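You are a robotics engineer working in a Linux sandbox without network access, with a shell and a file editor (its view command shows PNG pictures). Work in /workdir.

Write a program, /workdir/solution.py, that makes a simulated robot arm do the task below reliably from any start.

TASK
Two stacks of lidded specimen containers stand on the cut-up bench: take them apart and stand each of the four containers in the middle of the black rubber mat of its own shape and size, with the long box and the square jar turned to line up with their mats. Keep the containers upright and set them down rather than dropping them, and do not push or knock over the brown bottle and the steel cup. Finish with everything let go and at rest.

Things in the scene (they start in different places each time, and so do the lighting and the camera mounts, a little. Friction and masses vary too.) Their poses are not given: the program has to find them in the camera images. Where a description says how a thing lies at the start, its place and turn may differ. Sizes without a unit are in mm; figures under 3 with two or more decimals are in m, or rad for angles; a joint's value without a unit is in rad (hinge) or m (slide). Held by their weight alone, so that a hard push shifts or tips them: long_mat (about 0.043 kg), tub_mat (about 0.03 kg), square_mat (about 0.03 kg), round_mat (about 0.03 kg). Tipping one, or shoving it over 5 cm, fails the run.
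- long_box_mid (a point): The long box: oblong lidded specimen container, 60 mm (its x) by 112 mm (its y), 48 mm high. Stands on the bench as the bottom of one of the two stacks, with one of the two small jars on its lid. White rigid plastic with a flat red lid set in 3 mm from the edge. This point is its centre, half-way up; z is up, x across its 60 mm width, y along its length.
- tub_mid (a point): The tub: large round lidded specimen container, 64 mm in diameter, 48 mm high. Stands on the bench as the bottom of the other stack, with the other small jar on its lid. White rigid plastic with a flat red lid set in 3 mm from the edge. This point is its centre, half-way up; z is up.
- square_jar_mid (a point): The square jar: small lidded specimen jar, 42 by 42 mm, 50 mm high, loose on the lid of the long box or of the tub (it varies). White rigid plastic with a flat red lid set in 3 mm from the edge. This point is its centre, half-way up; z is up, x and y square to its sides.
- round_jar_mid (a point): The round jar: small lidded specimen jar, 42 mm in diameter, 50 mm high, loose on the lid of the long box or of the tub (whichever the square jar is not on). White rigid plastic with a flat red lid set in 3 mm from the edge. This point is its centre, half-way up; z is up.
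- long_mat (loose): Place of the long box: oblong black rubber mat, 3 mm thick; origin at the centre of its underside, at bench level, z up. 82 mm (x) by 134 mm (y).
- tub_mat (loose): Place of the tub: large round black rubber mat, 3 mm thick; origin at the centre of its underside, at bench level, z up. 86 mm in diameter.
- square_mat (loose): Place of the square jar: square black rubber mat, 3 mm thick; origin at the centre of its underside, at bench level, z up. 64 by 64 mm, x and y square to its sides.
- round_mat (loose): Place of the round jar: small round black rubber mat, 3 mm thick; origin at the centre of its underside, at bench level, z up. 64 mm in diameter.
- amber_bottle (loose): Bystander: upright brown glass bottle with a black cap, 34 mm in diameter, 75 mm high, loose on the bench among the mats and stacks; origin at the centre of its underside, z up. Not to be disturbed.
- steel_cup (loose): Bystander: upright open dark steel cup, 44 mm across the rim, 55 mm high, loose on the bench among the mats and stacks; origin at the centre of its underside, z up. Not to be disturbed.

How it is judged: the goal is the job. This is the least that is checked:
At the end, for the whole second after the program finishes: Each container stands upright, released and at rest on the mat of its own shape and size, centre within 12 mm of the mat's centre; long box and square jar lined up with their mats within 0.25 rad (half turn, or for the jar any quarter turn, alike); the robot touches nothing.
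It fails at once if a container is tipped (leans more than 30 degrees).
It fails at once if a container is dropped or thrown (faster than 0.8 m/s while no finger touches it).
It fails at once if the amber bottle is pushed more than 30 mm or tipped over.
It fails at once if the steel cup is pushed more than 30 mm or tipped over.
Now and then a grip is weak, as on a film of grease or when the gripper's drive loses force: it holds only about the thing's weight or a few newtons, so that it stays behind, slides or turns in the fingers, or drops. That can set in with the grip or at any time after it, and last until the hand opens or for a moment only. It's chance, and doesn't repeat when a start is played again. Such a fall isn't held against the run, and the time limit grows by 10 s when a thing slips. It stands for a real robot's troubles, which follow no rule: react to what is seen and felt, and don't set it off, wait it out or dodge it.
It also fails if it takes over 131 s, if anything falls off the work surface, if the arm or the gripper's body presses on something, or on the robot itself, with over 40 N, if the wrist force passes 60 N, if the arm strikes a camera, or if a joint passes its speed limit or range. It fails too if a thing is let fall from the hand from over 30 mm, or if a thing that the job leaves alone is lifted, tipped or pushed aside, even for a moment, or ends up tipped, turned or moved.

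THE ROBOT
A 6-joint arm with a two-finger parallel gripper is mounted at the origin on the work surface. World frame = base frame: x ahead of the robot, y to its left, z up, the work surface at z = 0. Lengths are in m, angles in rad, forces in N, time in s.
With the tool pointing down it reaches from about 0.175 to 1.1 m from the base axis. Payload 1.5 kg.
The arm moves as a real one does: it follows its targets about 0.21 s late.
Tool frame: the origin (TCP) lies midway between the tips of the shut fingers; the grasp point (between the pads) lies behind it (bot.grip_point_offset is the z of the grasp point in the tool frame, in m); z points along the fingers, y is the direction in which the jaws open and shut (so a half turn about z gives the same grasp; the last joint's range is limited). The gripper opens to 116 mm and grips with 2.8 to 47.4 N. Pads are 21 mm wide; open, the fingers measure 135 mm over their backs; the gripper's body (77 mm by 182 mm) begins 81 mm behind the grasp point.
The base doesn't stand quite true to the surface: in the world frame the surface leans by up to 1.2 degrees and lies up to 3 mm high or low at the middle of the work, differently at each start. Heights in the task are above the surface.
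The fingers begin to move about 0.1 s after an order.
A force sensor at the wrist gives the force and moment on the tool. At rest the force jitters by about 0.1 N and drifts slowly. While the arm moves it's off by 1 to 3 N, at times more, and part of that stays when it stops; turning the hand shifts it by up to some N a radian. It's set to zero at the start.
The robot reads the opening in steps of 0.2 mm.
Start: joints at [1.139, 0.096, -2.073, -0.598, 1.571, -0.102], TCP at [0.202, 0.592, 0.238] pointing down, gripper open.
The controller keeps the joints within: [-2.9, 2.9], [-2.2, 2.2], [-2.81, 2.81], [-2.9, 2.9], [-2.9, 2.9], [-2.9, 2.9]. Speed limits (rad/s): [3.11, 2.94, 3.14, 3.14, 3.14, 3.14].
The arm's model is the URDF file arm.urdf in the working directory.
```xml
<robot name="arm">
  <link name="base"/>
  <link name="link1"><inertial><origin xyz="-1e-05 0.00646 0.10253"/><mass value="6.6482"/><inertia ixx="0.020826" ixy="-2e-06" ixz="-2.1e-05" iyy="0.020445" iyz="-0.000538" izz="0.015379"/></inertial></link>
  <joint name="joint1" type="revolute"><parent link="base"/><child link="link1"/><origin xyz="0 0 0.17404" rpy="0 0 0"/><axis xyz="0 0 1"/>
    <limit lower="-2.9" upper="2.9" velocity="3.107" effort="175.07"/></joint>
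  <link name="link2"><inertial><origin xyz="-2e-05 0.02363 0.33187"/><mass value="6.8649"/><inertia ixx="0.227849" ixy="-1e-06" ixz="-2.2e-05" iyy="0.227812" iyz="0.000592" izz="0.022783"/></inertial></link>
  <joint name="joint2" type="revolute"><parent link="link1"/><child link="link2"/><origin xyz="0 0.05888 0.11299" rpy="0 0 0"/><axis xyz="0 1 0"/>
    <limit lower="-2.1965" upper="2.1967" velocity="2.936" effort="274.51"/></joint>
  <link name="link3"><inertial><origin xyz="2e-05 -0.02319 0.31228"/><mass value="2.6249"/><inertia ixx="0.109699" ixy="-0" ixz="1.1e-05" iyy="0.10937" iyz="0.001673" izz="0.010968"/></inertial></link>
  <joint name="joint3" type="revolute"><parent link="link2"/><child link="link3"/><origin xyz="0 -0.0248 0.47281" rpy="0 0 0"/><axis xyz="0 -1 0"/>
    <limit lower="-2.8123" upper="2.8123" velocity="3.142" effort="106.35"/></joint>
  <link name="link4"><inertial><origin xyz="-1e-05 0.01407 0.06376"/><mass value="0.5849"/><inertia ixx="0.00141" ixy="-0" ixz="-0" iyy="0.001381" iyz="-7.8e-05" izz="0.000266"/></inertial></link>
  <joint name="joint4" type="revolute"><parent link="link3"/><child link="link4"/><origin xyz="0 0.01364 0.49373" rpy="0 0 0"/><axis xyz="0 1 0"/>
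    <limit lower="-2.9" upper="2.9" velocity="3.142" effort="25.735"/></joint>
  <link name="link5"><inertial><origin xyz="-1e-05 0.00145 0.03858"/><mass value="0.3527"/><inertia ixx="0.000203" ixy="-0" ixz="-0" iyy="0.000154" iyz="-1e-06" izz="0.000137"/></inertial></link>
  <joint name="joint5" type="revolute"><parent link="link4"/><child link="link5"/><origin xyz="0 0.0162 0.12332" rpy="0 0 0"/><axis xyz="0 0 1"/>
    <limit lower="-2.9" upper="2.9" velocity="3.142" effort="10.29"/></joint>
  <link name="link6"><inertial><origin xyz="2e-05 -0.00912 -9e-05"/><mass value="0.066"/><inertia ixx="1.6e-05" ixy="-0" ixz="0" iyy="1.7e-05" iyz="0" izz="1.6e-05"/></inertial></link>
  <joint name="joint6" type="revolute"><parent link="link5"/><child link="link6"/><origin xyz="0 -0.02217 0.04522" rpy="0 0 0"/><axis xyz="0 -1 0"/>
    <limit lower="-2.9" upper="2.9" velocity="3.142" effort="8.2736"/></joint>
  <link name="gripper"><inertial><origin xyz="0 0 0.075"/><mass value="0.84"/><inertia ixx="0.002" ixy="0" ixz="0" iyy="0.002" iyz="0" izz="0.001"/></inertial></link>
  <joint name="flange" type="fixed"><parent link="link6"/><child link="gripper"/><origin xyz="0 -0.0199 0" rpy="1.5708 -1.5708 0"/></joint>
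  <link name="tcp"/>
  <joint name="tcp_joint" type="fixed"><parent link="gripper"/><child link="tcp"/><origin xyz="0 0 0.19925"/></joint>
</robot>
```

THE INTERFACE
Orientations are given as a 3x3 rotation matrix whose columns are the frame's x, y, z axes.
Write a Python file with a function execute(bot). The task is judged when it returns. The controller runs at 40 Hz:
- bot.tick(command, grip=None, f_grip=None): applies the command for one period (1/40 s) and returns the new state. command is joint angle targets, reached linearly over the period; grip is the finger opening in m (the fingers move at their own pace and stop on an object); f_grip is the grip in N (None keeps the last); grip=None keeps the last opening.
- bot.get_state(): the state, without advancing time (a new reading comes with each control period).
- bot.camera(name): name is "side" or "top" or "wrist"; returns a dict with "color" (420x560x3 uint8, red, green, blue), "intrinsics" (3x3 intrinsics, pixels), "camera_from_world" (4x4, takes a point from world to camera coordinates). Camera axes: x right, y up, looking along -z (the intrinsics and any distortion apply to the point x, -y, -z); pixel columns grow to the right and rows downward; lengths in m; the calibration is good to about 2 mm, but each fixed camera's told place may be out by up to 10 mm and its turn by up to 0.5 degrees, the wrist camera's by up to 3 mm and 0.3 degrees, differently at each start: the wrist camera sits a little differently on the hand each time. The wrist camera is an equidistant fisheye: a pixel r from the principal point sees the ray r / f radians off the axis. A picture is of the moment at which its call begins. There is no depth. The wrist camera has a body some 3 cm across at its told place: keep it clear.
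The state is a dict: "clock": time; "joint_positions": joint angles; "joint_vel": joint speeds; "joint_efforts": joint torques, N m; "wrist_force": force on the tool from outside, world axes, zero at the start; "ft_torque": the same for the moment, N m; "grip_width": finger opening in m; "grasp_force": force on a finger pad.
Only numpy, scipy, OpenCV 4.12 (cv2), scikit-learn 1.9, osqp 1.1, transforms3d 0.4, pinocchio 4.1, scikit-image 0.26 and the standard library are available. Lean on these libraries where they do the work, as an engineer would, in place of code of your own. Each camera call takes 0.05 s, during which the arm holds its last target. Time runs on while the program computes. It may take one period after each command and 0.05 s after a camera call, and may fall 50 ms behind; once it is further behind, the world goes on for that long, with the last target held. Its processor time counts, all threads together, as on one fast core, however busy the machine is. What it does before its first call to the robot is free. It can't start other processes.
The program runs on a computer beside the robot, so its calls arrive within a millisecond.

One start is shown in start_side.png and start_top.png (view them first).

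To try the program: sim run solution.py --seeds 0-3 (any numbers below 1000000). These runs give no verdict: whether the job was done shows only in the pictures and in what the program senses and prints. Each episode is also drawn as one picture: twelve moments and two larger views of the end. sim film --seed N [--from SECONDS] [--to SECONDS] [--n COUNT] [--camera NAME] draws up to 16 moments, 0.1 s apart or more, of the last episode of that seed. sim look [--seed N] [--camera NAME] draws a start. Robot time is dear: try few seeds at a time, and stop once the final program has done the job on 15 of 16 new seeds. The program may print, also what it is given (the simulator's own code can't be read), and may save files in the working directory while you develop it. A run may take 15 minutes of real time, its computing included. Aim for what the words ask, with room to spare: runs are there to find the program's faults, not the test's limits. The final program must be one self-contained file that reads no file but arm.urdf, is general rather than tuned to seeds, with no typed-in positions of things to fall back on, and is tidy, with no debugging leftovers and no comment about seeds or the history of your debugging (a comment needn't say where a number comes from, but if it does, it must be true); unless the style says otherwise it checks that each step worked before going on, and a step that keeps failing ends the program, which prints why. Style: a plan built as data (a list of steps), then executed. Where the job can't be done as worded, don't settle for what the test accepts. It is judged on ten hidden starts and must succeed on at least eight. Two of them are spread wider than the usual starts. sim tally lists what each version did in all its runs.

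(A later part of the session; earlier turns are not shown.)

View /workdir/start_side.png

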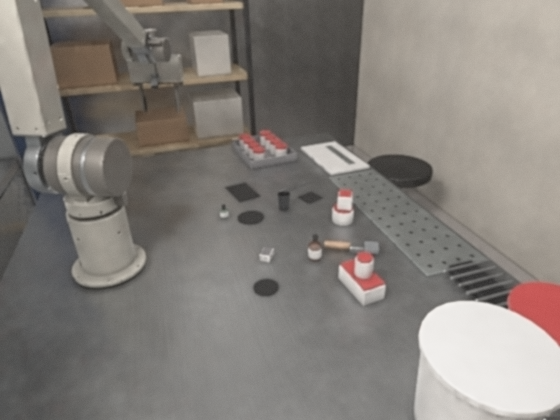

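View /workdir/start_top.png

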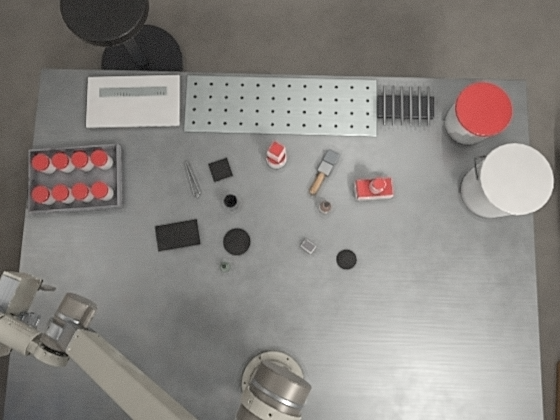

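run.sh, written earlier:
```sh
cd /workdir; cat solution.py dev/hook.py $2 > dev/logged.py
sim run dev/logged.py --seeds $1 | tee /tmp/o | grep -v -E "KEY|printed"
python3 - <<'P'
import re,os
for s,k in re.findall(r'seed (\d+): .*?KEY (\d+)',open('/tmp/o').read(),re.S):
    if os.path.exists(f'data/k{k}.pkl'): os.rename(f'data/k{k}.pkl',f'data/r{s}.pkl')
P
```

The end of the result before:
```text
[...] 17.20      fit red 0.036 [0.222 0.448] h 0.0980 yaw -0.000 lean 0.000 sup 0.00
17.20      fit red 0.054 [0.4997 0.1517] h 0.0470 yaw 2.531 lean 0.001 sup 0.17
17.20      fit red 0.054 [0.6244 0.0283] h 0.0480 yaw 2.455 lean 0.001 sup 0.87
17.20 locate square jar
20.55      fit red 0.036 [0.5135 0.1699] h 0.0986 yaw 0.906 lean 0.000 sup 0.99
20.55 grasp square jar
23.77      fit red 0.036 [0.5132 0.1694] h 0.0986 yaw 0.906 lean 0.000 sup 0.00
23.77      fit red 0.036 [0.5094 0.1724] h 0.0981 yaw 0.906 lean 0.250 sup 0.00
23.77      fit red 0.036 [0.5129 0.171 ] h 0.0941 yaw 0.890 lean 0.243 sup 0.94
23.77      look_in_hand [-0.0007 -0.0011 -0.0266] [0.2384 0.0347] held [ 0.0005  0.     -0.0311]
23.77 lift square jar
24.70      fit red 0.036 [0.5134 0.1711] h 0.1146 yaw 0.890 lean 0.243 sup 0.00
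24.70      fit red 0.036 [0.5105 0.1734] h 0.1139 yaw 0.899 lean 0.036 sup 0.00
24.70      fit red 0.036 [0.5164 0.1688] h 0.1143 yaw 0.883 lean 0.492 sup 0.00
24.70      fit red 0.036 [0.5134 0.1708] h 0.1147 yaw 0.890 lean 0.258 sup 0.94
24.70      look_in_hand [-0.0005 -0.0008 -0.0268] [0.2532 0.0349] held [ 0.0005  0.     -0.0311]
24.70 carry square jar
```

```bash
cd /workdir; cat > dev/v.py <<'E'
import sys,pickle,cv2,numpy as np
sys.path[:0]=['dev','.']; import cap1, solution as S
L=pickle.load(open(f'data/r{sys.argv[1]}.pkl','rb'))
ims=[]
for r,st in L['shots']:
    if float(sys.argv[2])<=st['clock']<=float(sys.argv[3]):
        v=S.View(r,cap1.fk(st['joint_positions']),st['grip_width'],np.eye(4))
        m=np.ascontiguousarray((v.rgb[...,::-1]*(0.7+0.3*v.clear[...,None])).astype('u1')); cv2.putText(m,'%.1f'%st['clock'],(5,410),0,.8,(0,255,255),2); ims.append(m)
while len(ims)%3: ims.append(ims[0]*0)
cv2.imwrite('pics/m.png',np.vstack([np.hstack(ims[i:i+3]) for i in range(0,len(ims),3)]))
E
python3 dev/v.py 1 19 30; python3 dev/show.py 1 20.5 25 3
```

View /workdir/pics/m.png

```text
20.52   cmd [513.6 169.9 135. ] act [516.5 174.6 138.9] F [-4.9  2.   0.3] w 116.0 g 0.0 
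20.55      fit red 0.036 [0.5135 0.1699] h 0.0986 yaw 0.906 lean 0.000 sup 0.99
20.55 grasp square jar
20.65   cmd [513.6 169.9 135. ] act [515.  172.6 137.1] F [-5.2  1.6 -0.1] w 116.0 g 0.0 
20.73   cmd [513.6 169.9 135. ] act [514.3 171.7 136.4] F [-5.1  1.4  0.3] w 115.1 g 0.0 
20.80   cmd [513.4 169.9 135. ] act [514.  171.1 135.9] F [-5.3  1.4  0.1] w 107.8 g 0.0 
20.88   cmd [513.2 169.8 135. ] act [514.1 170.7 135.8] F [-5.5  1.3 -0.1] w 98.6 g 0.0 
20.95   cmd [513.2 169.8 135. ] act [514.1 170.3 135.6] F [-4.9  1.5  0.3] w 88.8 g 0.0 
21.02   cmd [513.2 169.8 135. ] act [512.6 169.8 134.4] F [-4.9  2.  -0. ] w 79.1 g 0.0 {'grip': 0.06, 'f_grip': None}
21.10   cmd [513.2 169.8 135. ] act [511.4 169.3 133.5] F [-4.9  1.6  0.1] w 69.4 g 0.0 
21.18   cmd [513.2 169.8 135. ] act [510.7 169.1 133. ] F [-4.9  1.7 -0.4] w 62.1 g 0.0 
21.25   cmd [513.2 169.8 135. ] act [510.5 169.1 132.8] F [-4.9  1.3 -0.3] w 60.3 g 0.0 
21.32   cmd [513.2 169.8 135. ] act [511.1 169.3 133.4] F [-5.   1.7 -0.1] w 60.1 g 0.0 
21.40   cmd [513.2 169.8 135. ] act [512.1 169.5 134.1] F [-5.3  1.4  0.3] w 60.1 g 0.0 
21.48   cmd [513.2 169.8 135. ] act [512.6 169.6 134.6] F [-5.   1.8  0.1] w 60.1 g 0.0 
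21.55   cmd [513.2 169.8 134.8] act [512.9 169.7 134.7] F [-5.1  2.   0.2] w 59.9 g 0.0 
21.62   cmd [513.2 169.8 133.6] act [512.9 169.7 134.8] F [-5.1  1.7  0.1] w 59.9 g 0.0 
21.70   cmd [513.3 169.8 130.1] act [512.9 169.7 134.7] F [-5.   1.7  0.5] w 59.9 g 0.0 
21.77   cmd [513.4 169.8 123.4] act [512.6 169.7 133.4] F [-4.6  1.6  0.6] w 59.9 g 0.0 
21.85   cmd [513.5 169.8 114. ] act [512.9 169.7 130.9] F [-4.9  1.3  1.1] w 59.9 g 0.0 
21.93   cmd [513.5 169.9 103.1] act [515.2 170.2 127.3] F [-5.4  1.3  0.2] w 59.9 g 0.0 
22.00   cmd [513.4 169.8  92.1] act [517.6 170.7 121.2] F [-5.2  1.7  0.2] w 59.9 g 0.0 
22.07   cmd [513.3 169.8  82.2] act [518.2 170.8 112. ] F [-3.8  1.8  0.6] w 59.9 g 0.0 
22.15   cmd [513.2 169.8  74.7] act [517.7 170.7 101.2] F [-4.4  2.2 -0.9] w 59.9 g 0.0 
22.23   cmd [513.2 169.8  70.3] act [517.  170.6  90.8] F [-4.   1.7 -0.3] w 59.9 g 0.0 
22.30   cmd [513.2 169.8  68.6] act [516.3 170.4  82. ] F [-4.1  1.7  0.1] w 59.9 g 0.0 
22.38   cmd [513.2 169.8  68.3] act [515.4 170.3  75.6] F [-5.1  1.2 -0.2] w 59.9 g 0.0 
22.45   cmd [513.2 169.8  68.3] act [514.4 170.   71.7] F [-4.8  1.6 -0.1] w 59.9 g 0.0 
22.52   cmd [513.2 169.8  68.3] act [514. 170.  70.] F [-5.1  1.5  0.3] w 59.9 g 0.0 
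22.60   cmd [513.2 169.8  68.3] act [513.9 169.9  69.6] F [-5.   2.   0.4] w 59.9 g 0.0 
22.68   cmd [513.2 169.8  68.3] act [514.  170.   69.6] F [-4.9  1.8  0.4] w 59.9 g 0.0 
22.75   cmd [512.4 169.7  67.1] act [513.9 169.9  69.4] F [-4.9  1.8  0.3] w 59.9 g 0.0 
22.82   cmd [512.4 169.7  67.1] act [513.7 169.9  69.1] F [-4.8  1.9  0.5] w 59.9 g 0.0 
22.90   cmd [512.4 169.7  67.1] act [513.3 169.8  68.5] F [-4.6  1.9  0.5] w 59.9 g 0.0 
22.98   cmd [512.4 169.7  67.1] act [512.8 169.7  67.8] F [-4.8  1.9  0.5] w 59.9 g 0.0 
23.05   cmd [512.4 169.7  67.1] act [512.5 169.7  67.4] F [-5.1  2.   0.1] w 59.9 g 0.0 
23.12   cmd [513.1 169.8  68.1] act [512.4 169.6  67.2] F [-5.2  2.   0.2] w 59.9 g 0.0 
23.20   cmd [513.1 169.8  68.1] act [512.4 169.6  67.2] F [-5.   2.1  0.4] w 59.9 g 0.0 
23.27   cmd [513.1 169.8  68.1] act [512.4 169.6  67.2] F [-5.2  2.   0.4] w 59.9 g 0.0 
23.35   cmd [513.1 169.8  68.1] act [512.4 169.6  67.2] F [-5.1  2.   0.4] w 59.9 g 0.0 
23.43   cmd [513.1 169.8  68.1] act [512.4 169.6  67.2] F [-5.1  2.   0.4] w 59.9 g 0.0 
23.50   cmd [513.1 169.8  68.1] act [512.4 169.6  67.2] F [-5.2  2.   0.4] w 59.0 g 0.0 
23.57   cmd [513.1 169.8  68.1] act [512.4 169.6  67.2] F [-5.   2.   0.4] w 51.9 g 0.0 
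23.65   cmd [513.1 169.8  68.1] act [512.4 169.6  67.2] F [-5.2  2.   0.4] w 42.7 g 0.0 
23.73   cmd [513.1 169.8  68.1] act [512.4 169.7  67.2] F [-5.2  2.2  0.7] w 41.8 g 28.0 
23.77      fit red 0.036 [0.5132 0.1694] h 0.0986 yaw 0.906 lean 0.000 sup 0.00
23.77      fit red 0.036 [0.5094 0.1724] h 0.0981 yaw 0.906 lean 0.250 sup 0.00
23.77      fit red 0.036 [0.5129 0.171 ] h 0.0941 yaw 0.890 lean 0.243 sup 0.94
23.77      look_in_hand [-0.0007 -0.0011 -0.0266] [0.2384 0.0347] held [ 0.0005  0.     -0.0311]
23.77 lift square jar
23.85   cmd [513.1 169.8  68.1] act [512.4 169.7  67.2] F [-5.2  2.1  0.9] w 41.8 g 28.0 
23.93   cmd [513.1 169.8  68.2] act [512.4 169.7  67.2] F [-4.4  2.3  1.2] w 41.8 g 28.0 
24.00   cmd [513.1 169.8  69.4] act [512.4 169.7  67.2] F [-4.2  2.5  2.3] w 41.8 g 28.0 
24.07   cmd [513.1 169.8  72.7] act [512.4 169.7  67.2] F [-3.1  2.5  5.4] w 41.8 g 28.0 
24.15   cmd [513.1 169.8  77.7] act [511.5 169.5  67.3] F [-4.6  2.2  1.3] w 41.8 g 28.0 
24.23   cmd [513.1 169.8  82.9] act [510.1 169.2  68.6] F [-5.5  2.  -1.4] w 41.8 g 28.0 
24.30   cmd [513.1 169.8  86.4] act [510.  169.2  72.5] F [-4.2  1.3 -0.9] w 41.8 g 28.0 
24.38   cmd [513.1 169.8  87.8] act [510.7 169.3  77.7] F [-5.   1.4 -1.3] w 41.8 g 28.0 
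24.45   cmd [513.1 169.8  88.1] act [512.  169.6  82.9] F [-4.8  1.4 -0.3] w 41.8 g 28.0 
24.52   cmd [513.1 169.8  88.1] act [513.1 169.8  86.2] F [-4.3  1.8 -1.4] w 41.8 g 28.0 
24.60   cmd [513.1 169.8  88.1] act [513.3 169.9  87.6] F [-5.1  1.8 -1.1] w 41.8 g 28.0 
24.68   cmd [513.1 169.8  88.1] act [513.  169.8  87.7] F [-4.9  1.9 -1.4] w 41.8 g 28.0 
24.70      fit red 0.036 [0.5134 0.1711] h 0.1146 yaw 0.890 lean 0.243 sup 0.00
24.70      fit red 0.036 [0.5105 0.1734] h 0.1139 yaw 0.899 lean 0.036 sup 0.00
24.70      fit red 0.036 [0.5164 0.1688] h 0.1143 yaw 0.883 lean 0.492 sup 0.00
24.70      fit red 0.036 [0.5134 0.1708] h 0.1147 yaw 0.890 lean 0.258 sup 0.94
24.70      look_in_hand [-0.0005 -0.0008 -0.0268] [0.2532 0.0349] held [ 0.0005  0.     -0.0311]
24.70 carry square jar
24.80   cmd [513.1 169.8  88.1] act [512.7 169.7  87.5] F [-4.9  1.9 -1.2] w 41.8 g 28.0 
24.88   cmd [513.1 169.8  88.4] act [512.7 169.7  87.5] F [-5.   1.8 -1.1] w 41.8 g 28.0 
24.95   cmd [513.1 169.8  90.3] act [512.6 169.7  87.4] F [-4.9  1.9 -1.4] w 41.8 g 28.0
```

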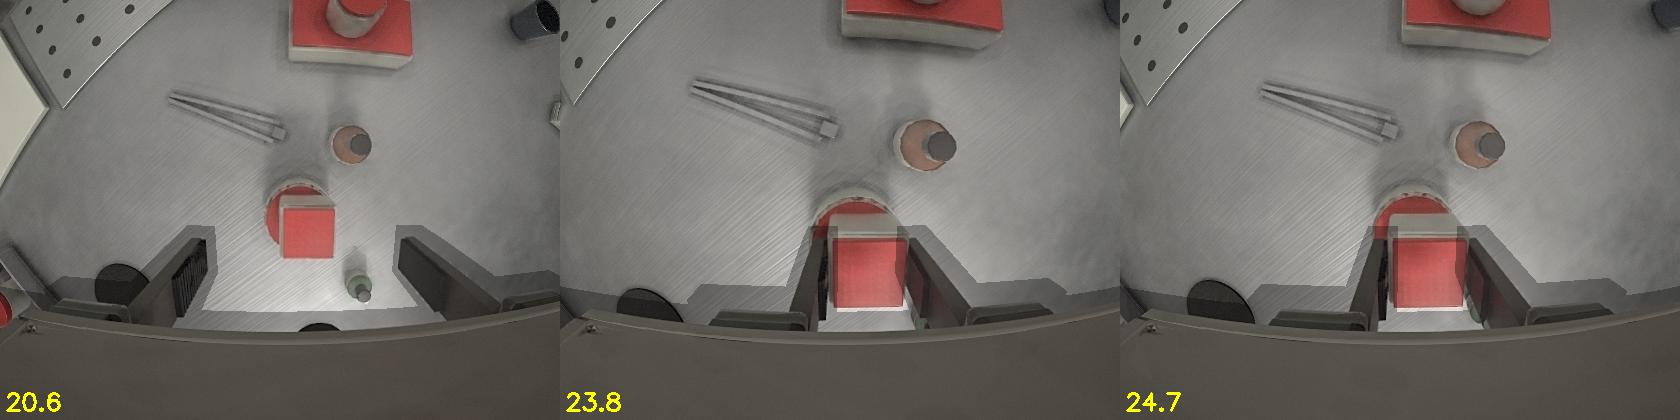

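```bash
cd /workdir; cat > /tmp/a.py <<'E'
import sys,pickle,cv2,numpy as np
sys.path[:0]=['dev','.']; import cap1
from solution import *
np.set_printoptions(precision=4,suppress=True,linewidth=170)
for s in (1,2,4,5,7):
    d=pickle.load(open(f'data/s{s}.pkl','rb'))
    V=[View(v,cap1.fk(v['q']),.116,np.eye(4)) for v in d['views']]
    S=Scene(); S.read_survey(V)
    g=np.array([v.rgb[:,300:320].mean((1,2)) for v in V]); r=np.log(g/g[:,380:381]); sd=np.abs(np.diff(r,axis=1)).mean(0)
    row=300+np.argmax(sd[300:]>0.08)+.5
    C=np.linalg.inv(cap1.fk(d['views'][0]['q']))@V[0].pose
    u=np.array([310,row])-V[0].centre; th=np.linalg.norm(u)/V[0].focal; ray=C[:3,:3]@np.r_[np.sin(th)*u/np.linalg.norm(u),np.cos(th)]
    print(s,row,C[:3,3],C[:3,3]+ray*(0.0385-C[0,3])/ray[0])
L=pickle.load(open('data/r1.pkl','rb'))['t']
t=np.array([s['clock'] for _,_,s in L]);Q=np.array([q for q,_,_ in L]);A=np.array([s['joint_positions'] for _,_,s in L]);W=np.array([s['joint_vel'] for _,_,s in L])
for j in range(6):
    X=np.c_[W[:,j],np.gradient(W[:,j],t),np.tanh(W[:,j]/.01)]
    print(j,np.linalg.lstsq(X,Q[:,j]-A[:,j],rcond=None)[0])
i=np.searchsorted(t,21.55)
for k in range(i,i+45,3): print(1e3*(Q[k]-Q[i])[1:4],1e3*(A[k]-Q[i])[1:4])
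E
python3 /tmp/a.py
```

```text
1 330.5 [ 0.0665 -0.0137 -0.179 ] [ 0.0385 -0.0092 -0.1372]
2 332.5 [ 0.0673 -0.0161 -0.1801] [ 0.0385 -0.0115 -0.1376]
4 318.5 [ 0.0643 -0.0156 -0.179 ] [ 0.0385 -0.0113 -0.1371]
5 315.5 [ 0.0634 -0.0162 -0.1803] [ 0.0385 -0.0119 -0.1392]
7 327.5 [ 0.0654 -0.0147 -0.1787] [ 0.0385 -0.0105 -0.1375]
0 [0.1815 0.0145 0.0058]
1 [0.1725 0.0148 0.0049]
2 [0.1848 0.0141 0.0043]
3 [0.2012 0.0106 0.0013]
4 [-0.0137  0.0015  0.0026]
5 [0.1987 0.0122 0.0005]
[0. 0. 0.] [-0.3488 -0.6584 -0.1455]
[ 2.7585 -0.5766 -3.3351] [-0.3466 -0.4728 -0.0326]
[ 10.959   -2.2464 -13.2054] [-0.048  -0.4112 -0.0311]
[ 26.4179  -5.2588 -31.6767] [ 2.3493 -0.394  -0.0452]
[ 48.4778  -9.2289 -57.7066] [ 8.7146 -0.4057 -5.298 ]
[ 74.5048 -13.41   -87.9147] [ 20.6982  -0.381  -23.0095]
[ 101.4345  -17.1514 -118.5859] [ 38.7673  -0.6036 -45.4329]
[ 126.0641  -20.0024 -146.0665] [ 61.4369  -3.2101 -70.973 ]
[ 144.9476  -21.787  -166.7346] [ 86.234   -7.1895 -97.7574]
[ 156.1091  -22.676  -178.785 ] [ 110.495   -10.7644 -123.5323]
[ 160.5376  -22.9957 -183.5333] [ 131.2966  -13.4941 -145.369 ]
[ 161.3633  -23.0528 -184.4161] [ 146.1298  -16.2817 -161.8547]
[ 161.3795  -23.0539 -184.4334] [ 154.4993  -18.8449 -172.052 ]
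[ 161.3795  -23.0539 -184.4334] [ 158.0642  -20.5516 -177.8912]
[ 161.3795  -23.0539 -184.4334] [ 159.117   -21.4214 -181.0856]
```

```bash
cd /workdir; python3 - <<'E'
s=open('solution.py').read()
def R(a,b):
    global s
    assert s.count(a)==1,(a,s.count(a)); s=s.replace(a,b)
R("BODY_FRONT = -0.0925        # z in the tool frame at which the gripper's body begins\n",
"FINGER_ROOT = -0.0925       # z in the tool frame at which the gripper's body begins\nBODY_EDGE = (0.0385, -0.1375)   # x and z of the body's edge that cuts off the picture\n")
R("def __init__(self, shot, tool, opening, mount):","def __init__(self, shot, tool, mount, opening):")
R('"""One picture of the wrist fisheye, with the hand\'s own parts masked out."""','"""One picture of the wrist fisheye. The gripper\'s body is masked out, and so are\n    the fingers if their opening is given."""')
R('''        for side in (-1, 1):
            for half_x''','''        for side in () if opening is None else (-1, 1):
            for half_x''')
R("np.linspace(front, BODY_FRONT, 4)","np.linspace(front, FINGER_ROOT, 4)")
R("        edge = np.array([(0.014, y, BODY_FRONT) for y in np.linspace(-0.15, 0.15, 15)])\n",
"        x = BODY_EDGE[0] + (0.001 if opening is None else 0.0035)\n        edge = np.array([(x, y, BODY_EDGE[1]) for y in np.linspace(-0.09, 0.09, 19)])\n")
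R('''    def look(self):
        state = self.arm.state = self.bot.get_state()
        return View(self.bot.camera("wrist"), self.arm.tool, state["grip_width"], self.scene.mount)
''','''    def look(self):
        state = self.arm.state = self.bot.get_state()
        opening = state["grip_width"] if self.held is None else None
        return View(self.bot.camera("wrist"), self.arm.tool, self.scene.mount, opening)
''')
R("FORCE_LIMIT = 20.0\n","FRICTION_LEAD = np.array([0.004, 0.0035, 0.0035, 0.001, 0.0, 0.0])     # rad, per joint\nNEAREST_REACH = 0.37        # the elbow folds to its limit if a low hand comes much nearer\n")
R("2.9, 2.9, 2.9]) - 0.05","2.9, 2.9, 2.9]) - 0.02")
R('''        if tool is not None:
            self.command, self.target = self.inverse(tool), tool
        self.state = self.bot.tick(self.command, **grip)
''','''        """One control period. Moving joints are led a little, against their friction."""
        before = self.command
        if tool is not None:
            self.command, self.target = self.inverse(tool), tool
        lead = FRICTION_LEAD * np.tanh((self.command - before) * RATE / 0.02)
        self.state = self.bot.tick(self.command + lead, **grip)
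''')
R('''        line = np.linspace(to_coordinates(self.target), to_coordinates(tool), 12)
        return self.follow(line[1:], speed, stop, ramp)
''','''        """Move in a straight line, bent round the base where it would pass too near."""
        line = np.linspace(to_coordinates(self.target), to_coordinates(tool), 20)
        radii = np.linalg.norm(line[:, :2], axis=1, keepdims=True)
        line[:, :2] *= np.maximum(1, min(NEAREST_REACH, radii[[0, -1]].min()) / radii)
        return self.follow(line[1:], speed, stop, ramp)
''')
R("cost[coarse.xy[..., 0] < 0.24] = 100","cost[np.linalg.norm(coarse.xy, axis=2) < NEAREST_REACH] = 1000")
R('''*WORK_AREA)
                views''','''*WORK_AREA)
                spot *= max(1, NEAREST_REACH / np.linalg.norm(spot))
                views''')
R('''        if c not in self.lost:
''','''        self.arm.tick(grip=c.width + 2 * FINGER_GAP)
        if c not in self.lost:
''')
R("VERTICAL_SPEED = 0.15","VERTICAL_SPEED = 0.12")
R("1.5 * VERTICAL_SPEED","1.3 * VERTICAL_SPEED")
open('solution.py','w').write(s)
E
sed -i "s/st\['grip_width'\],np.eye(4))/np.eye(4),None)/" dev/v.py
bash dev/run.sh 1; python3 dev/show.py 1 | tail -n +12;  python3 dev/show.py 1 20.5 34 4
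```

```text
seed 1: ran (76.05 s, 1.75 s of it while the program computed)
  peaks (forces smoothed over 0.04 s; joint_speed as a share of its limit): {'wrist_N': 39.11, 'joint_speed': 0.54}
    the square jar is 0.8 mm and 0.001 rad off its mat's middle
    the round jar has moved in the fingers: allowing for it
    the round jar is 0.9 mm and 0.000 rad off its mat's middle
    the tub is 0.9 mm and 0.000 rad off its mat's middle
    the long box is 0.4 mm and 0.001 rad off its mat's middle
    all four containers stand on their mats
seed 1 drawn, picture: /workdir/pics/film_23_1.png
1 run
17.20      fit red 0.054 [0.6244 0.0283] h 0.0480 yaw 2.454 lean 0.001 sup 0.88
17.20 locate square jar
20.57      fit red 0.036 [0.5135 0.1699] h 0.0985 yaw 0.909 lean 0.000 sup 1.00
20.57 grasp square jar
22.93      fit red 0.036 [0.5143 0.1697] h 0.1006 yaw 0.912 lean 0.015 sup 1.00
22.93      look_in_hand [ 0.0003  0.0002 -0.0314] [-0.0113 -0.0084] held [-0.0004  0.     -0.0294]
22.93 lift square jar
23.88      fit red 0.036 [0.5116 0.1691] h 0.1184 yaw 0.913 lean 0.017 sup 1.00
23.88      look_in_hand [ 0.0003  0.0002 -0.0315] [-0.0165 -0.0062] held [-0.0004  0.     -0.0294]
23.88 carry square jar
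27.18 set_down square jar
27.32      fit red 0.036 [ 0.3044 -0.3478] h 0.1475 yaw 1.243 lean 0.008 sup 1.00
27.32      look_in_hand [ 0.0003  0.0001 -0.0314] [-0.0038 -0.0089] held [-0.0004  0.     -0.0294]
30.40 let_go square jar
32.10 check square jar
32.30      fit red 0.036 [ 0.3061 -0.348 ] h 0.0545 yaw 1.237 lean 0.000 sup 1.00
32.30      fit dark 0.064 [ 0.306  -0.3486] h 0.0064 yaw 1.239 lean 0.001 sup 0.80
32.30 locate round jar
34.23      fit red 0.036 [0.6291 0.0301] h 0.0980 yaw 0.000 lean 0.001 sup 0.83
34.23      fit red 0.036 [ 0.5958 -0.0005] h 0.0869 yaw -0.000 lean 0.000 sup 0.22
34.23 grasp round jar
36.58      fit red 0.036 [0.6284 0.03  ] h 0.0989 yaw 0.002 lean 0.084 sup 0.93
36.58      look_in_hand [-0.0006  0.0003 -0.0305] [-0.0629 -0.0544] held [ 0.0001  0.     -0.0296]
36.58 lift round jar
37.52      fit red 0.036 [0.6273 0.0301] h 0.1176 yaw 0.002 lean 0.078 sup 0.96
37.52      look_in_hand [-0.0006  0.0003 -0.0305] [-0.0701 -0.0344] held [ 0.0001  0.     -0.0296]
37.52 carry round jar
41.42 set_down round jar
41.58      fit red 0.036 [0.3698 0.255 ] h 0.0825 yaw 0.003 lean 0.025 sup 1.00
41.58      look_in_hand [-0.0004  0.0003 -0.0301] [-0.0229  0.0055] held [ 0.0001  0.     -0.0296]
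43.62 let_go round jar
45.33 check round jar
45.52      fit red 0.036 [0.3691 0.2531] h 0.0530 yaw -0.000 lean 0.000 sup 1.00
45.52      fit dark 0.064 [0.3692 0.2526] h 0.0053 yaw 1.571 lean 0.001 sup 0.86
45.52 locate tub
46.70      fit red 0.058 [0.514  0.1734] h 0.0480 yaw -0.000 lean 0.000 sup 1.00
46.70 grasp tub
49.48      fit red 0.058 [0.5136 0.173 ] h 0.0494 yaw 0.000 lean 0.027 sup 1.00
49.48      look_in_hand [ 0.0001  0.0004 -0.0314] [-0.0252  0.0097] held [ 0.0002  0.     -0.03  ]
49.48 lift tub
50.42      fit red 0.058 [0.5149 0.1733] h 0.0699 yaw 0.000 lean 0.027 sup 1.00
50.42      look_in_hand [ 0.0001  0.0004 -0.0313] [-0.0231  0.0092] held [ 0.0002  0.     -0.03  ]
50.42 carry tub
53.20 set_down tub
53.35      fit red 0.058 [0.5546 0.3992] h 0.1464 yaw -0.257 lean 0.038 sup 1.00
53.35      look_in_hand [-0.0001  0.0005 -0.0312] [-0.0291  0.0225] held [ 0.0002  0.     -0.03  ]
56.60 let_go tub
58.35 check tub
58.55      fit red 0.058 [0.5545 0.4001] h 0.0511 yaw -0.000 lean 0.000 sup 1.00
58.55      fit dark 0.086 [0.5546 0.3994] h 0.0069 yaw -3.141 lean 0.001 sup 0.84
58.55 locate long box
60.73      fit red 0.054 [0.624  0.0281] h 0.0479 yaw 2.455 lean 0.000 sup 1.00
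60.73 grasp long box
63.50      fit red 0.054 [0.6239 0.0278] h 0.0487 yaw 2.453 lean 0.033 sup 1.00
63.50      look_in_hand [ 0.0001  0.0004 -0.0308] [0.0023 0.0333] held [ 0.0004  0.     -0.03  ]
63.50 lift long box
64.45      fit red 0.054 [0.6249 0.0277] h 0.0690 yaw 2.453 lean 0.039 sup 1.00
64.45      look_in_hand [ 0.0001  0.0004 -0.0309] [0.0034 0.04  ] held [ 0.0004  0.     -0.03  ]
64.45 carry long box
69.33 set_down long box
69.47      fit red 0.054 [ 0.4924 -0.4223] h 0.1464 yaw 0.039 lean 0.031 sup 1.00
69.47      look_in_hand [ 0.      0.0004 -0.0308] [0.0008 0.0313] held [ 0.0004  0.     -0.03  ]
72.67 let_go long box
74.40 check long box
74.60      fit red 0.054 [ 0.4893 -0.42  ] h 0.0512 yaw 0.030 lean 0.000 sup 1.00
74.60      fit dark 0.082 [ 0.4885 -0.4205] h 0.0029 yaw 0.031 lean 0.000 sup 0.85
20.52   cmd [513.6 170.  135. ] act [516.2 174.  138.3] F [-5.   2.   0.2] w 59.9 g 0.0 
20.57      fit red 0.036 [0.5135 0.1699] h 0.0985 yaw 0.909 lean 0.000 sup 1.00
20.57 grasp square jar
20.68   cmd [513.6 170.  135. ] act [515.3 172.4 137.1] F [-5.2  1.6  0.3] w 59.9 g 0.0 
20.77   cmd [515.2 170.  136.3] act [514.3 171.5 136.1] F [-5.3  1.7  0.1] w 59.9 g 0.0 
20.88   cmd [515.1 169.9 136.4] act [514.3 170.8 136. ] F [-5.5  1.3 -0.1] w 59.9 g 0.0 
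20.98   cmd [513.3 169.9 135.2] act [514.3 170.2 135.9] F [-4.8  1.7  0.6] w 59.9 g 0.0 
21.07   cmd [513.1 169.8 135. ] act [512.2 169.4 134.3] F [-5.5  1.3  0.2] w 59.9 g 0.0 
21.18   cmd [513.1 169.8 134.9] act [511.2 169.2 133.4] F [-5.1  1.6 -0.6] w 59.9 g 0.0 
21.27   cmd [512.3 169.7 132.4] act [511.6 169.4 133.5] F [-4.8  2.  -0.2] w 59.9 g 0.0 
21.38   cmd [511.2 169.4 128. ] act [512.3 169.6 133.6] F [-5.   1.4  0.3] w 59.9 g 0.0 
21.48   cmd [511.  169.3 120.1] act [511.7 169.5 131.2] F [-4.9  1.8  0.2] w 59.9 g 0.0 
21.57   cmd [511.  169.4 109.2] act [512.6 169.7 127.4] F [-5.7  1.2  0.6] w 59.9 g 0.0 
21.68   cmd [510.9 169.4  97.3] act [515.2 170.2 121.4] F [-4.6  2.1  0.9] w 59.9 g 0.0 
21.77   cmd [510.8 169.4  85.5] act [514.5 170.1 110.3] F [-4.3  1.5  0.6] w 59.9 g 0.0 
21.88   cmd [510.9 169.4  75.2] act [512.4 169.7  97.2] F [-5.   0.7  0.6] w 59.9 g 0.0 
21.98   cmd [511.6 169.5  68.9] act [511.8 169.5  85.5] F [-5.6  0.8 -0.3] w 59.9 g 0.0 
22.07   cmd [512.4 169.7  66.9] act [511.7 169.5  76.1] F [-4.2  1.8  0.1] w 59.9 g 0.0 
22.18   cmd [513.1 169.8  68.2] act [511.7 169.5  70.1] F [-5.   2.3 -0.6] w 59.9 g 0.0 
22.27   cmd [513.1 169.8  68.3] act [512.3 169.6  68.3] F [-4.6  1.6  0.2] w 59.9 g 0.0 
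22.38   cmd [513.1 169.8  68.3] act [513.1 169.8  68.7] F [-5.1  1.5  0.3] w 59.9 g 0.0 
22.48   cmd [513.1 169.8  68.3] act [513.4 169.9  68.9] F [-4.9  1.8  0.2] w 59.9 g 0.0 
22.57   cmd [513.1 169.8  68.3] act [513.6 169.9  69. ] F [-5.   1.9  0.3] w 59.9 g 0.0 
22.68   cmd [513.1 169.8  68.3] act [513.6 169.9  69. ] F [-5.   1.8  0.3] w 57.2 g 0.0 
22.77   cmd [513.1 169.8  68.3] act [513.7 169.9  69. ] F [-5.   1.9  0.5] w 45.7 g 0.0 
22.88   cmd [513.1 169.8  68.3] act [513.8 170.   68.9] F [-6.7  1.5  5.5] w 41.8 g 28.0 
22.93      fit red 0.036 [0.5143 0.1697] h 0.1006 yaw 0.912 lean 0.015 sup 1.00
22.93      look_in_hand [ 0.0003  0.0002 -0.0314] [-0.0113 -0.0084] held [-0.0004  0.     -0.0294]
22.93 lift square jar
23.02   cmd [513.2 169.8  68.3] act [513.8 170.   68.9] F [-7.2  1.4  6.5] w 41.8 g 28.0 
23.12   cmd [513.8 170.   70.6] act [513.8 170.   68.9] F [-7.1  1.4  6.5] w 41.8 g 28.0 
23.23   cmd [514.5 170.1  74.4] act [513.8 170.   68.9] F [-7.1  1.4  6.4] w 41.8 g 28.0 
23.32   cmd [515.  170.2  81.2] act [513.8 170.   69.1] F [-5.8  1.9 -1.4] w 41.8 g 28.0 
23.43   cmd [514.9 170.2  87.3] act [512.7 169.7  71.6] F [-5.1  2.1 -1.9] w 41.8 g 28.0 
23.52   cmd [514.1 170.   89.8] act [512.3 169.7  78. ] F [-4.7  1.6 -1.8] w 41.8 g 28.0 
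23.62   cmd [513.2 169.9  88.5] act [512.2 169.7  84.2] F [-5.2  1.1 -0.8] w 41.8 g 28.0 
23.73   cmd [513.1 169.8  88.3] act [511.9 169.6  87. ] F [-5.4  1.6 -1.1] w 41.8 g 28.0 
23.82   cmd [513.1 169.8  88.3] act [511.2 169.5  86.9] F [-4.6  1.4 -1.3] w 41.8 g 28.0 
23.88      fit red 0.036 [0.5116 0.1691] h 0.1184 yaw 0.913 lean 0.017 sup 1.00
23.88      look_in_hand [ 0.0003  0.0002 -0.0315] [-0.0165 -0.0062] held [-0.0004  0.     -0.0294]
23.88 carry square jar
23.98   cmd [513.2 169.8  88.4] act [511.5 169.5  87.1] F [-4.6  2.2 -1. ] w 41.8 g 28.0 
24.07   cmd [512.4 168.9  90.1] act [512.5 169.7  87.7] F [-5.1  1.8 -1.1] w 41.8 g 28.0 
24.18   cmd [509.1 165.   92.6] act [512.7 169.6  88.5] F [-5.2  1.9 -0.8] w 41.8 g 28.0 
24.27   cmd [500.8 157.6  96.9] act [513.5 168.1  91.6] F [-4.5  1.6 -0.7] w 41.8 g 28.0 
24.38   cmd [487.4 144.4  99.9] act [512.3 164.3  96.8] F [-3.9  2.  -1.1] w 41.8 g 28.0 
24.48   cmd [471.5 127.4 100.4] act [502.4 155.5  99.8] F [-3.7  2.3 -1.4] w 41.8 g 28.0 
24.57   cmd [457.  109.4  98.3] act [487.6 142.1 101. ] F [-5.4  1.5 -1.8] w 41.8 g 28.0 
24.68   cmd [443.8  92.   88. ] act [471.7 125.9 100.3] F [-5.2  2.6 -2.4] w 41.8 g 28.0 
24.77   cmd [433.9  75.9  75.2] act [458.5 109.   97.2] F [-3.2  2.4 -2.1] w 41.8 g 28.0 
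24.88   cmd [424.5  59.9  61.9] act [446.8  92.3  89. ] F [-5.3  1.5 -0.3] w 41.8 g 28.0 
24.98   cmd [414.6  42.   53.9] act [437.1  76.1  78.6] F [-3.7  0.1 -2.4] w 41.8 g 28.0 
25.07   cmd [406.2  21.5  54. ] act [426.7  59.3  67.1] F [-4.4  1.5 -0.6] w 41.8 g 28.0 
25.18   cmd [396.8  -0.3  53.8] act [416.5  41.   60.1] F [-3.9  2.1 -0.6] w 41.8 g 28.0 
25.27   cmd [387.2 -22.1  53.9] act [406.1  20.9  55.5] F [-4.   2.1 -1.2] w 41.8 g 28.0 
25.38   cmd [377.1 -43.7  54.1] act [396.5  -0.3  54.1] F [-5.5  2.8 -1. ] w 41.8 g 28.0 
25.48   cmd [367.8 -65.6  54.2] act [387.2 -21.9  54.1] F [-4.5  0.8 -0.8] w 41.8 g 28.0 
25.57   cmd [359.9 -88.1  54.2] act [377.6 -43.5  54.3] F [-5.6  1.6 -0.6] w 41.8 g 28.0 
25.68   cmd [ 353.1 -111.1   54.3] act [368.7 -65.4  54.3] F [-4.3  0.2 -1.9] w 41.8 g 28.0 
25.77   cmd [ 345.7 -134.    54.5] act [360.8 -87.8  54.4] F [-6.   2.5 -1.8] w 41.8 g 28.0 
25.88   cmd [ 336.5 -156.1   54.7] act [ 353.7 -110.5   54.5] F [-3.   2.  -0.9] w 41.8 g 28.0 
25.98   cmd [ 325.5 -177.3   54.9] act [ 345.8 -133.2   54.7] F [-5.1  2.  -1.4] w 41.8 g 28.0 
26.07   cmd [ 313.6 -198.2   55.2] act [ 336.4 -155.2   54.9] F [-2.1  1.2 -0.6] w 41.8 g 28.0 
26.18   cmd [ 301.7 -219.5   55.2] act [ 325.6 -176.5   55.1] F [-3.9  0.9 -2. ] w 41.8 g 28.0 
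26.27   cmd [ 290.3 -240.4   57. ] act [ 313.5 -197.1   55.1] F [-3.5  0.1 -1.6] w 41.8 g 28.0 
26.38   cmd [ 282.2 -261.3   63. ] act [ 300.4 -216.5   55.1] F [-5.3  1.2 -2.3] w 41.8 g 28.0 
26.48   cmd [ 277.8 -280.3   73.7] act [ 288.8 -235.7   56.6] F [-5.1  2.4 -3. ] w 41.8 g 28.0 
26.57   cmd [ 277.2 -297.7   89.1] act [ 280.6 -254.9   61.7] F [-5.6  1.1 -3.2] w 41.8 g 28.0 
26.68   cmd [ 280.2 -314.5  105. ] act [ 276.6 -273.8   72.1] F [-5.9  0.2 -1.7] w 41.8 g 28.0 
26.77   cmd [ 287.3 -329.4  113.5] act [ 276.3 -292.    86.2] F [-5.3  0.6  0.2] w 41.8 g 28.0 
26.88   cmd [ 299.2 -340.   118.9] act [ 280.1 -309.4  100.1] F [-6.9  1.2 -0.4] w 41.8 g 28.0 
26.98   cmd [ 306.2 -346.9  120.1] act [ 287.9 -324.3  111. ] F [-5.4  1.3  0.2] w 41.8 g 28.0 
27.07   cmd [ 307.8 -349.2  120.1] act [ 296.1 -336.7  118.3] F [-4.7  1.1 -0.4] w 41.8 g 28.0 
27.18 set_down square jar
27.18   cmd [ 306.6 -348.7  120.2] act [ 301.2 -344.8  120.2] F [-4.3  0.7 -1. ] w 41.8 g 28.0 
27.27   cmd [ 306.6 -348.7  120.2] act [ 303.3 -347.5  119.6] F [-4.2  0.7 -1. ] w 41.8 g 28.0 
27.32      fit red 0.036 [ 0.3044 -0.3478] h 0.1475 yaw 1.243 lean 0.008 sup 1.00
27.32      look_in_hand [ 0.0003  0.0001 -0.0314] [-0.0038 -0.0089] held [-0.0004  0.     -0.0294]
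27.43   cmd [ 306.6 -348.7  120.2] act [ 304.7 -347.5  119.2] F [-4.6  1.  -1.1] w 41.8 g 28.0 
27.52   cmd [ 306.6 -348.7  120.1] act [ 305.5 -347.9  119.6] F [-4.6  0.5 -1. ] w 41.8 g 28.0 
27.62   cmd [ 306.2 -348.2  118.6] act [ 306.1 -348.2  119.9] F [-4.5  0.8 -0.9] w 41.8 g 28.0 
27.73   cmd [ 305.7 -347.3  115.8] act [ 306.2 -348.2  119.5] F [-4.5  0.9 -1. ] w 41.8 g 28.0 
27.82   cmd [ 305.3 -346.8  111.6] act [ 305.9 -347.6  117.8] F [-5.1  0.8 -0.3] w 41.8 g 28.0 
27.93   cmd [ 305.2 -346.7  106.1] act [ 305.9 -347.6  115.4] F [-5.1  0.8 -0.8] w 41.8 g 28.0 
28.02   cmd [ 305.2 -346.7  100.2] act [ 307.  -349.3  112.8] F [-4.4  1.3 -0.7] w 41.8 g 28.0 
28.12   cmd [ 305.3 -346.8   94.2] act [ 307.5 -349.9  108. ] F [-3.9  1.   0. ] w 41.8 g 28.0 
28.23   cmd [ 305.3 -346.8   88.3] act [ 306.5 -348.6  101.1] F [-3.9  1.3 -0.4] w 41.8 g 28.0 
28.32   cmd [ 305.4 -346.9   82.4] act [ 305.7 -347.4   94.2] F [-4.2  0.1 -0.9] w 41.8 g 28.0 
28.43   cmd [ 305.4 -347.    76.6] act [ 305.5 -347.1   88.1] F [-4.6  0.  -0.8] w 41.8 g 28.0 
28.52   cmd [ 305.5 -347.2   70.7] act [ 305.6 -347.1   82.3] F [-4.   0.3 -0.2] w 41.8 g 28.0 
28.62   cmd [ 305.6 -347.3   64.8] act [ 305.6 -347.2   76.4] F [-4.9  0.3 -1.3] w 41.8 g 28.0 
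28.73   cmd [ 305.8 -347.5   59. ] act [ 305.7 -347.3   70.5] F [-5.1  0.8 -0.6] w 41.8 g 28.0 
28.82   cmd [ 305.9 -347.7   53.2] act [ 305.8 -347.4   64.7] F [-4.5  1.2 -1.1] w 41.8 g 28.0 
28.93   cmd [ 306.1 -348.    47.3] act [ 305.9 -347.6   58.8] F [-5.   0.7 -0.5] w 41.8 g 28.0 
29.02   cmd [ 306.3 -348.2   41.5] act [ 306.  -347.8   53. ] F [-4.   0.6 -0.9] w 41.8 g 28.0 
29.12   cmd [ 306.4 -348.4   36.2] act [ 306.1 -348.    47.1] F [-4.3  1.1 -1.3] w 41.8 g 28.0 
29.23   cmd [ 306.4 -348.4   32.4] act [ 306.1 -348.    41.3] F [-5.6  1.2 -1.8] w 41.8 g 28.0 
29.32   cmd [ 306.3 -348.3   30.8] act [ 306.  -347.7   36.1] F [-5.5 -0.  -1.2] w 41.8 g 28.0 
29.43   cmd [ 306.5 -348.7   31.6] act [ 305.8 -347.5   32.6] F [-4.7  1.1 -1.2] w 41.8 g 28.0 
29.52   cmd [ 306.6 -348.7   31.8] act [ 305.9 -347.7   31.4] F [-4.6  0.9 -1.2] w 41.8 g 28.0 
29.62   cmd [ 306.6 -348.7   31.8] act [ 306.2 -348.1   31.6] F [-4.3  0.7 -0.9] w 41.8 g 28.0 
29.73   cmd [ 306.6 -348.7   31.8] act [ 306.3 -348.3   31.8] F [-4.4  0.9 -0.9] w 41.8 g 28.0 
29.82   cmd [ 306.6 -348.7   31.8] act [ 306.4 -348.3   31.8] F [-4.5  0.7 -1. ] w 41.8 g 28.0 
29.93   cmd [ 306.5 -348.6   31.5] act [ 306.4 -348.4   31.8] F [-4.6  0.7 -0.9] w 41.8 g 28.0 
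30.02   cmd [ 306.3 -348.3   29.8] act [ 306.4 -348.4   31.8] F [-4.4  0.6 -0.8] w 41.8 g 28.0 
30.12   cmd [ 306.3 -348.3   29. ] act [ 306.2 -348.1   30.8] F [-4.6  1.  -0.9] w 41.8 g 28.0 
30.23   cmd [ 306.3 -348.3   28.2] act [ 306.  -347.8   29.6] F [-4.4  0.9 -1.1] w 41.8 g 28.0 
30.32   cmd [ 306.3 -348.3   27.5] act [ 305.9 -347.6   28.6] F [-4.3  0.9 -1.1] w 41.8 g 28.0 
30.40 let_go square jar
30.43   cmd [ 306.6 -348.7   28.2] act [ 306.  -347.7   28.1] F [-13.1  17.4  27.3] w 41.8 g 28.0 {'grip': 0.06, 'f_grip': None}
30.52   cmd [ 306.6 -348.7   28.2] act [ 306.1 -348.1   28.1] F [-3.8 -1.5  0. ] w 42.9 g 0.1 
30.62   cmd [ 306.6 -348.7   28.2] act [ 306.1 -348.1   27.8] F [-4.4  0.9  0.3] w 53.0 g 0.0 
30.73   cmd [ 306.6 -348.7   28.2] act [ 306.  -348.    27.7] F [-4.5  1.   0.1] w 59.2 g 0.0 
30.82   cmd [ 306.6 -348.7   28.2] act [ 306.  -348.    27.7] F [-4.4  1.   0. ] w 59.9 g 0.0 
30.93   cmd [ 306.6 -348.7   28.3] act [ 306.1 -348.    27.7] F [-4.4  1.   0.1] w 59.9 g 0.0 
31.02   cmd [ 306.8 -349.1   30.3] act [ 306.  -348.    27.7] F [-4.5  1.  -0. ] w 59.9 g 0.0 
31.12   cmd [ 306.5 -348.7   34.5] act [ 306.  -348.    27.7] F [-4.5  1.   0.1] w 59.9 g 0.0 
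31.23   cmd [ 306.7 -348.9   44.6] act [ 306.4 -348.5   29.4] F [-4.4  0.9  0.2] w 59.9 g 0.0 
31.32   cmd [ 307.6 -350.3   59.7] act [ 306.1 -348.2   34.7] F [-5.   1.1 -0.6] w 59.9 g 0.0 
31.43   cmd [ 308.1 -350.9   75.8] act [ 306.4 -348.6   45.6] F [-5.1  0.2  1.5] w 59.9 g 0.0 
31.52   cmd [ 308.1 -351.    91.5] act [ 306.7 -349.1   59.4] F [-4.2  1.9 -1.2] w 59.9 g 0.0 
31.62   cmd [ 308.1 -350.9  107.2] act [ 307.3 -350.    74.9] F [-4.1  0.4 -1.9] w 59.9 g 0.0 
31.73   cmd [ 308.  -350.8  121.7] act [ 307.7 -350.4   90.7] F [-5.4  0.1  1.3] w 59.9 g 0.0 
31.82   cmd [ 307.9 -350.8  132.2] act [ 307.8 -350.6  106.1] F [-5.   1.   0.8] w 59.9 g 0.0 
31.93   cmd [ 307.6 -350.3  136.6] act [ 308.  -350.9  119.9] F [-4.5  0.4 -0.4] w 59.9 g 0.0 
32.02   cmd [ 306.7 -348.9  135.6] act [ 308.1 -351.   130. ] F [-5.1  0.3  0. ] w 59.9 g 0.0 
32.10 check square jar
32.12   cmd [ 306.6 -348.7  135. ] act [ 307.6 -350.3  134.3] F [-4.5  0.4  0. ] w 59.9 g 0.0 
32.23   cmd [ 306.6 -348.7  135. ] act [ 306.8 -349.1  134.3] F [-5.   0.3 -0.2] w 59.9 g 0.0 
32.30      fit red 0.036 [ 0.3061 -0.348 ] h 0.0545 yaw 1.237 lean 0.000 sup 1.00
32.30      fit dark 0.064 [ 0.306  -0.3486] h 0.0064 yaw 1.239 lean 0.001 sup 0.80
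32.30 locate round jar
32.38   cmd [ 306.6 -348.7  135. ] act [ 306.2 -348.2  133.6] F [-4.5  1.   0. ] w 59.9 g 0.0 {'grip': 0.06}
32.48   cmd [ 307.9 -347.   135. ] act [ 306.1 -348.1  133.7] F [-4.7  0.8  0.1] w 59.9 g 0.0 
32.58   cmd [ 311.4 -341.1  134.9] act [ 306.3 -348.   134.2] F [-4.7  0.4 -0.2] w 59.9 g 0.0 
32.67   cmd [ 324.4 -325.4  134.9] act [ 308.6 -346.3  135.3] F [-5.2  0.2  0.1] w 59.9 g 0.0 
32.77   cmd [ 347.9 -298.5  135. ] act [ 316.4 -340.   137.1] F [-6.2  0.6  0.4] w 59.9 g 0.0 
32.88   cmd [ 378.2 -267.   135.1] act [ 332.5 -325.1  139. ] F [-5.5  0.6  2.5] w 59.9 g 0.0 
32.98   cmd [ 407.4 -232.6  135.2] act [ 355.4 -300.   139.2] F [-6.6  1.   1.3] w 59.9 g 0.0 
33.08   cmd [ 436.5 -198.   135.1] act [ 380.8 -267.7  138.5] F [-6.5 -1.4  0.5] w 59.9 g 0.0 
33.17   cmd [ 465.6 -163.5  135. ] act [ 408.4 -233.8  137.9] F [-5.7  1.3 -0.5] w 59.9 g 0.0 
33.27   cmd [ 494.5 -128.9  134.8] act [ 437.3 -199.9  138. ] F [-2.9 -0.4  2.7] w 59.9 g 0.0 
33.38   cmd [523.5 -94.4 134.7] act [ 466.3 -165.6  138.1] F [-5.6  0.3 -2.4] w 59.9 g 0.0 
33.48   cmd [552.5 -59.9 134.6] act [ 495.5 -131.3  138.4] F [-4.4  1.8 -1.3] w 59.9 g 0.0 
33.58   cmd [581.3 -25.7 134.5] act [524.5 -96.8 138.6] F [-6.1  2.1 -0.3] w 59.9 g 0.0 
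33.67   cmd [606.7   4.4 134.5] act [553.3 -62.4 138.6] F [-3.4  4.   2.1] w 59.9 g 0.0 
33.77   cmd [623.1  23.9 134.4] act [581.  -29.2 138.7] F [-2.9  1.4 -1.3] w 59.9 g 0.0 
33.88   cmd [629.6  31.5 134.4] act [604.3  -1.  138.8] F [-4.2  1.4  1.9] w 59.9 g 0.0 
33.98   cmd [629.4  30.4 135. ] act [619.7  18.1 138.7] F [-3.5  0.4 -0.9] w 59.9 g 0.0
```

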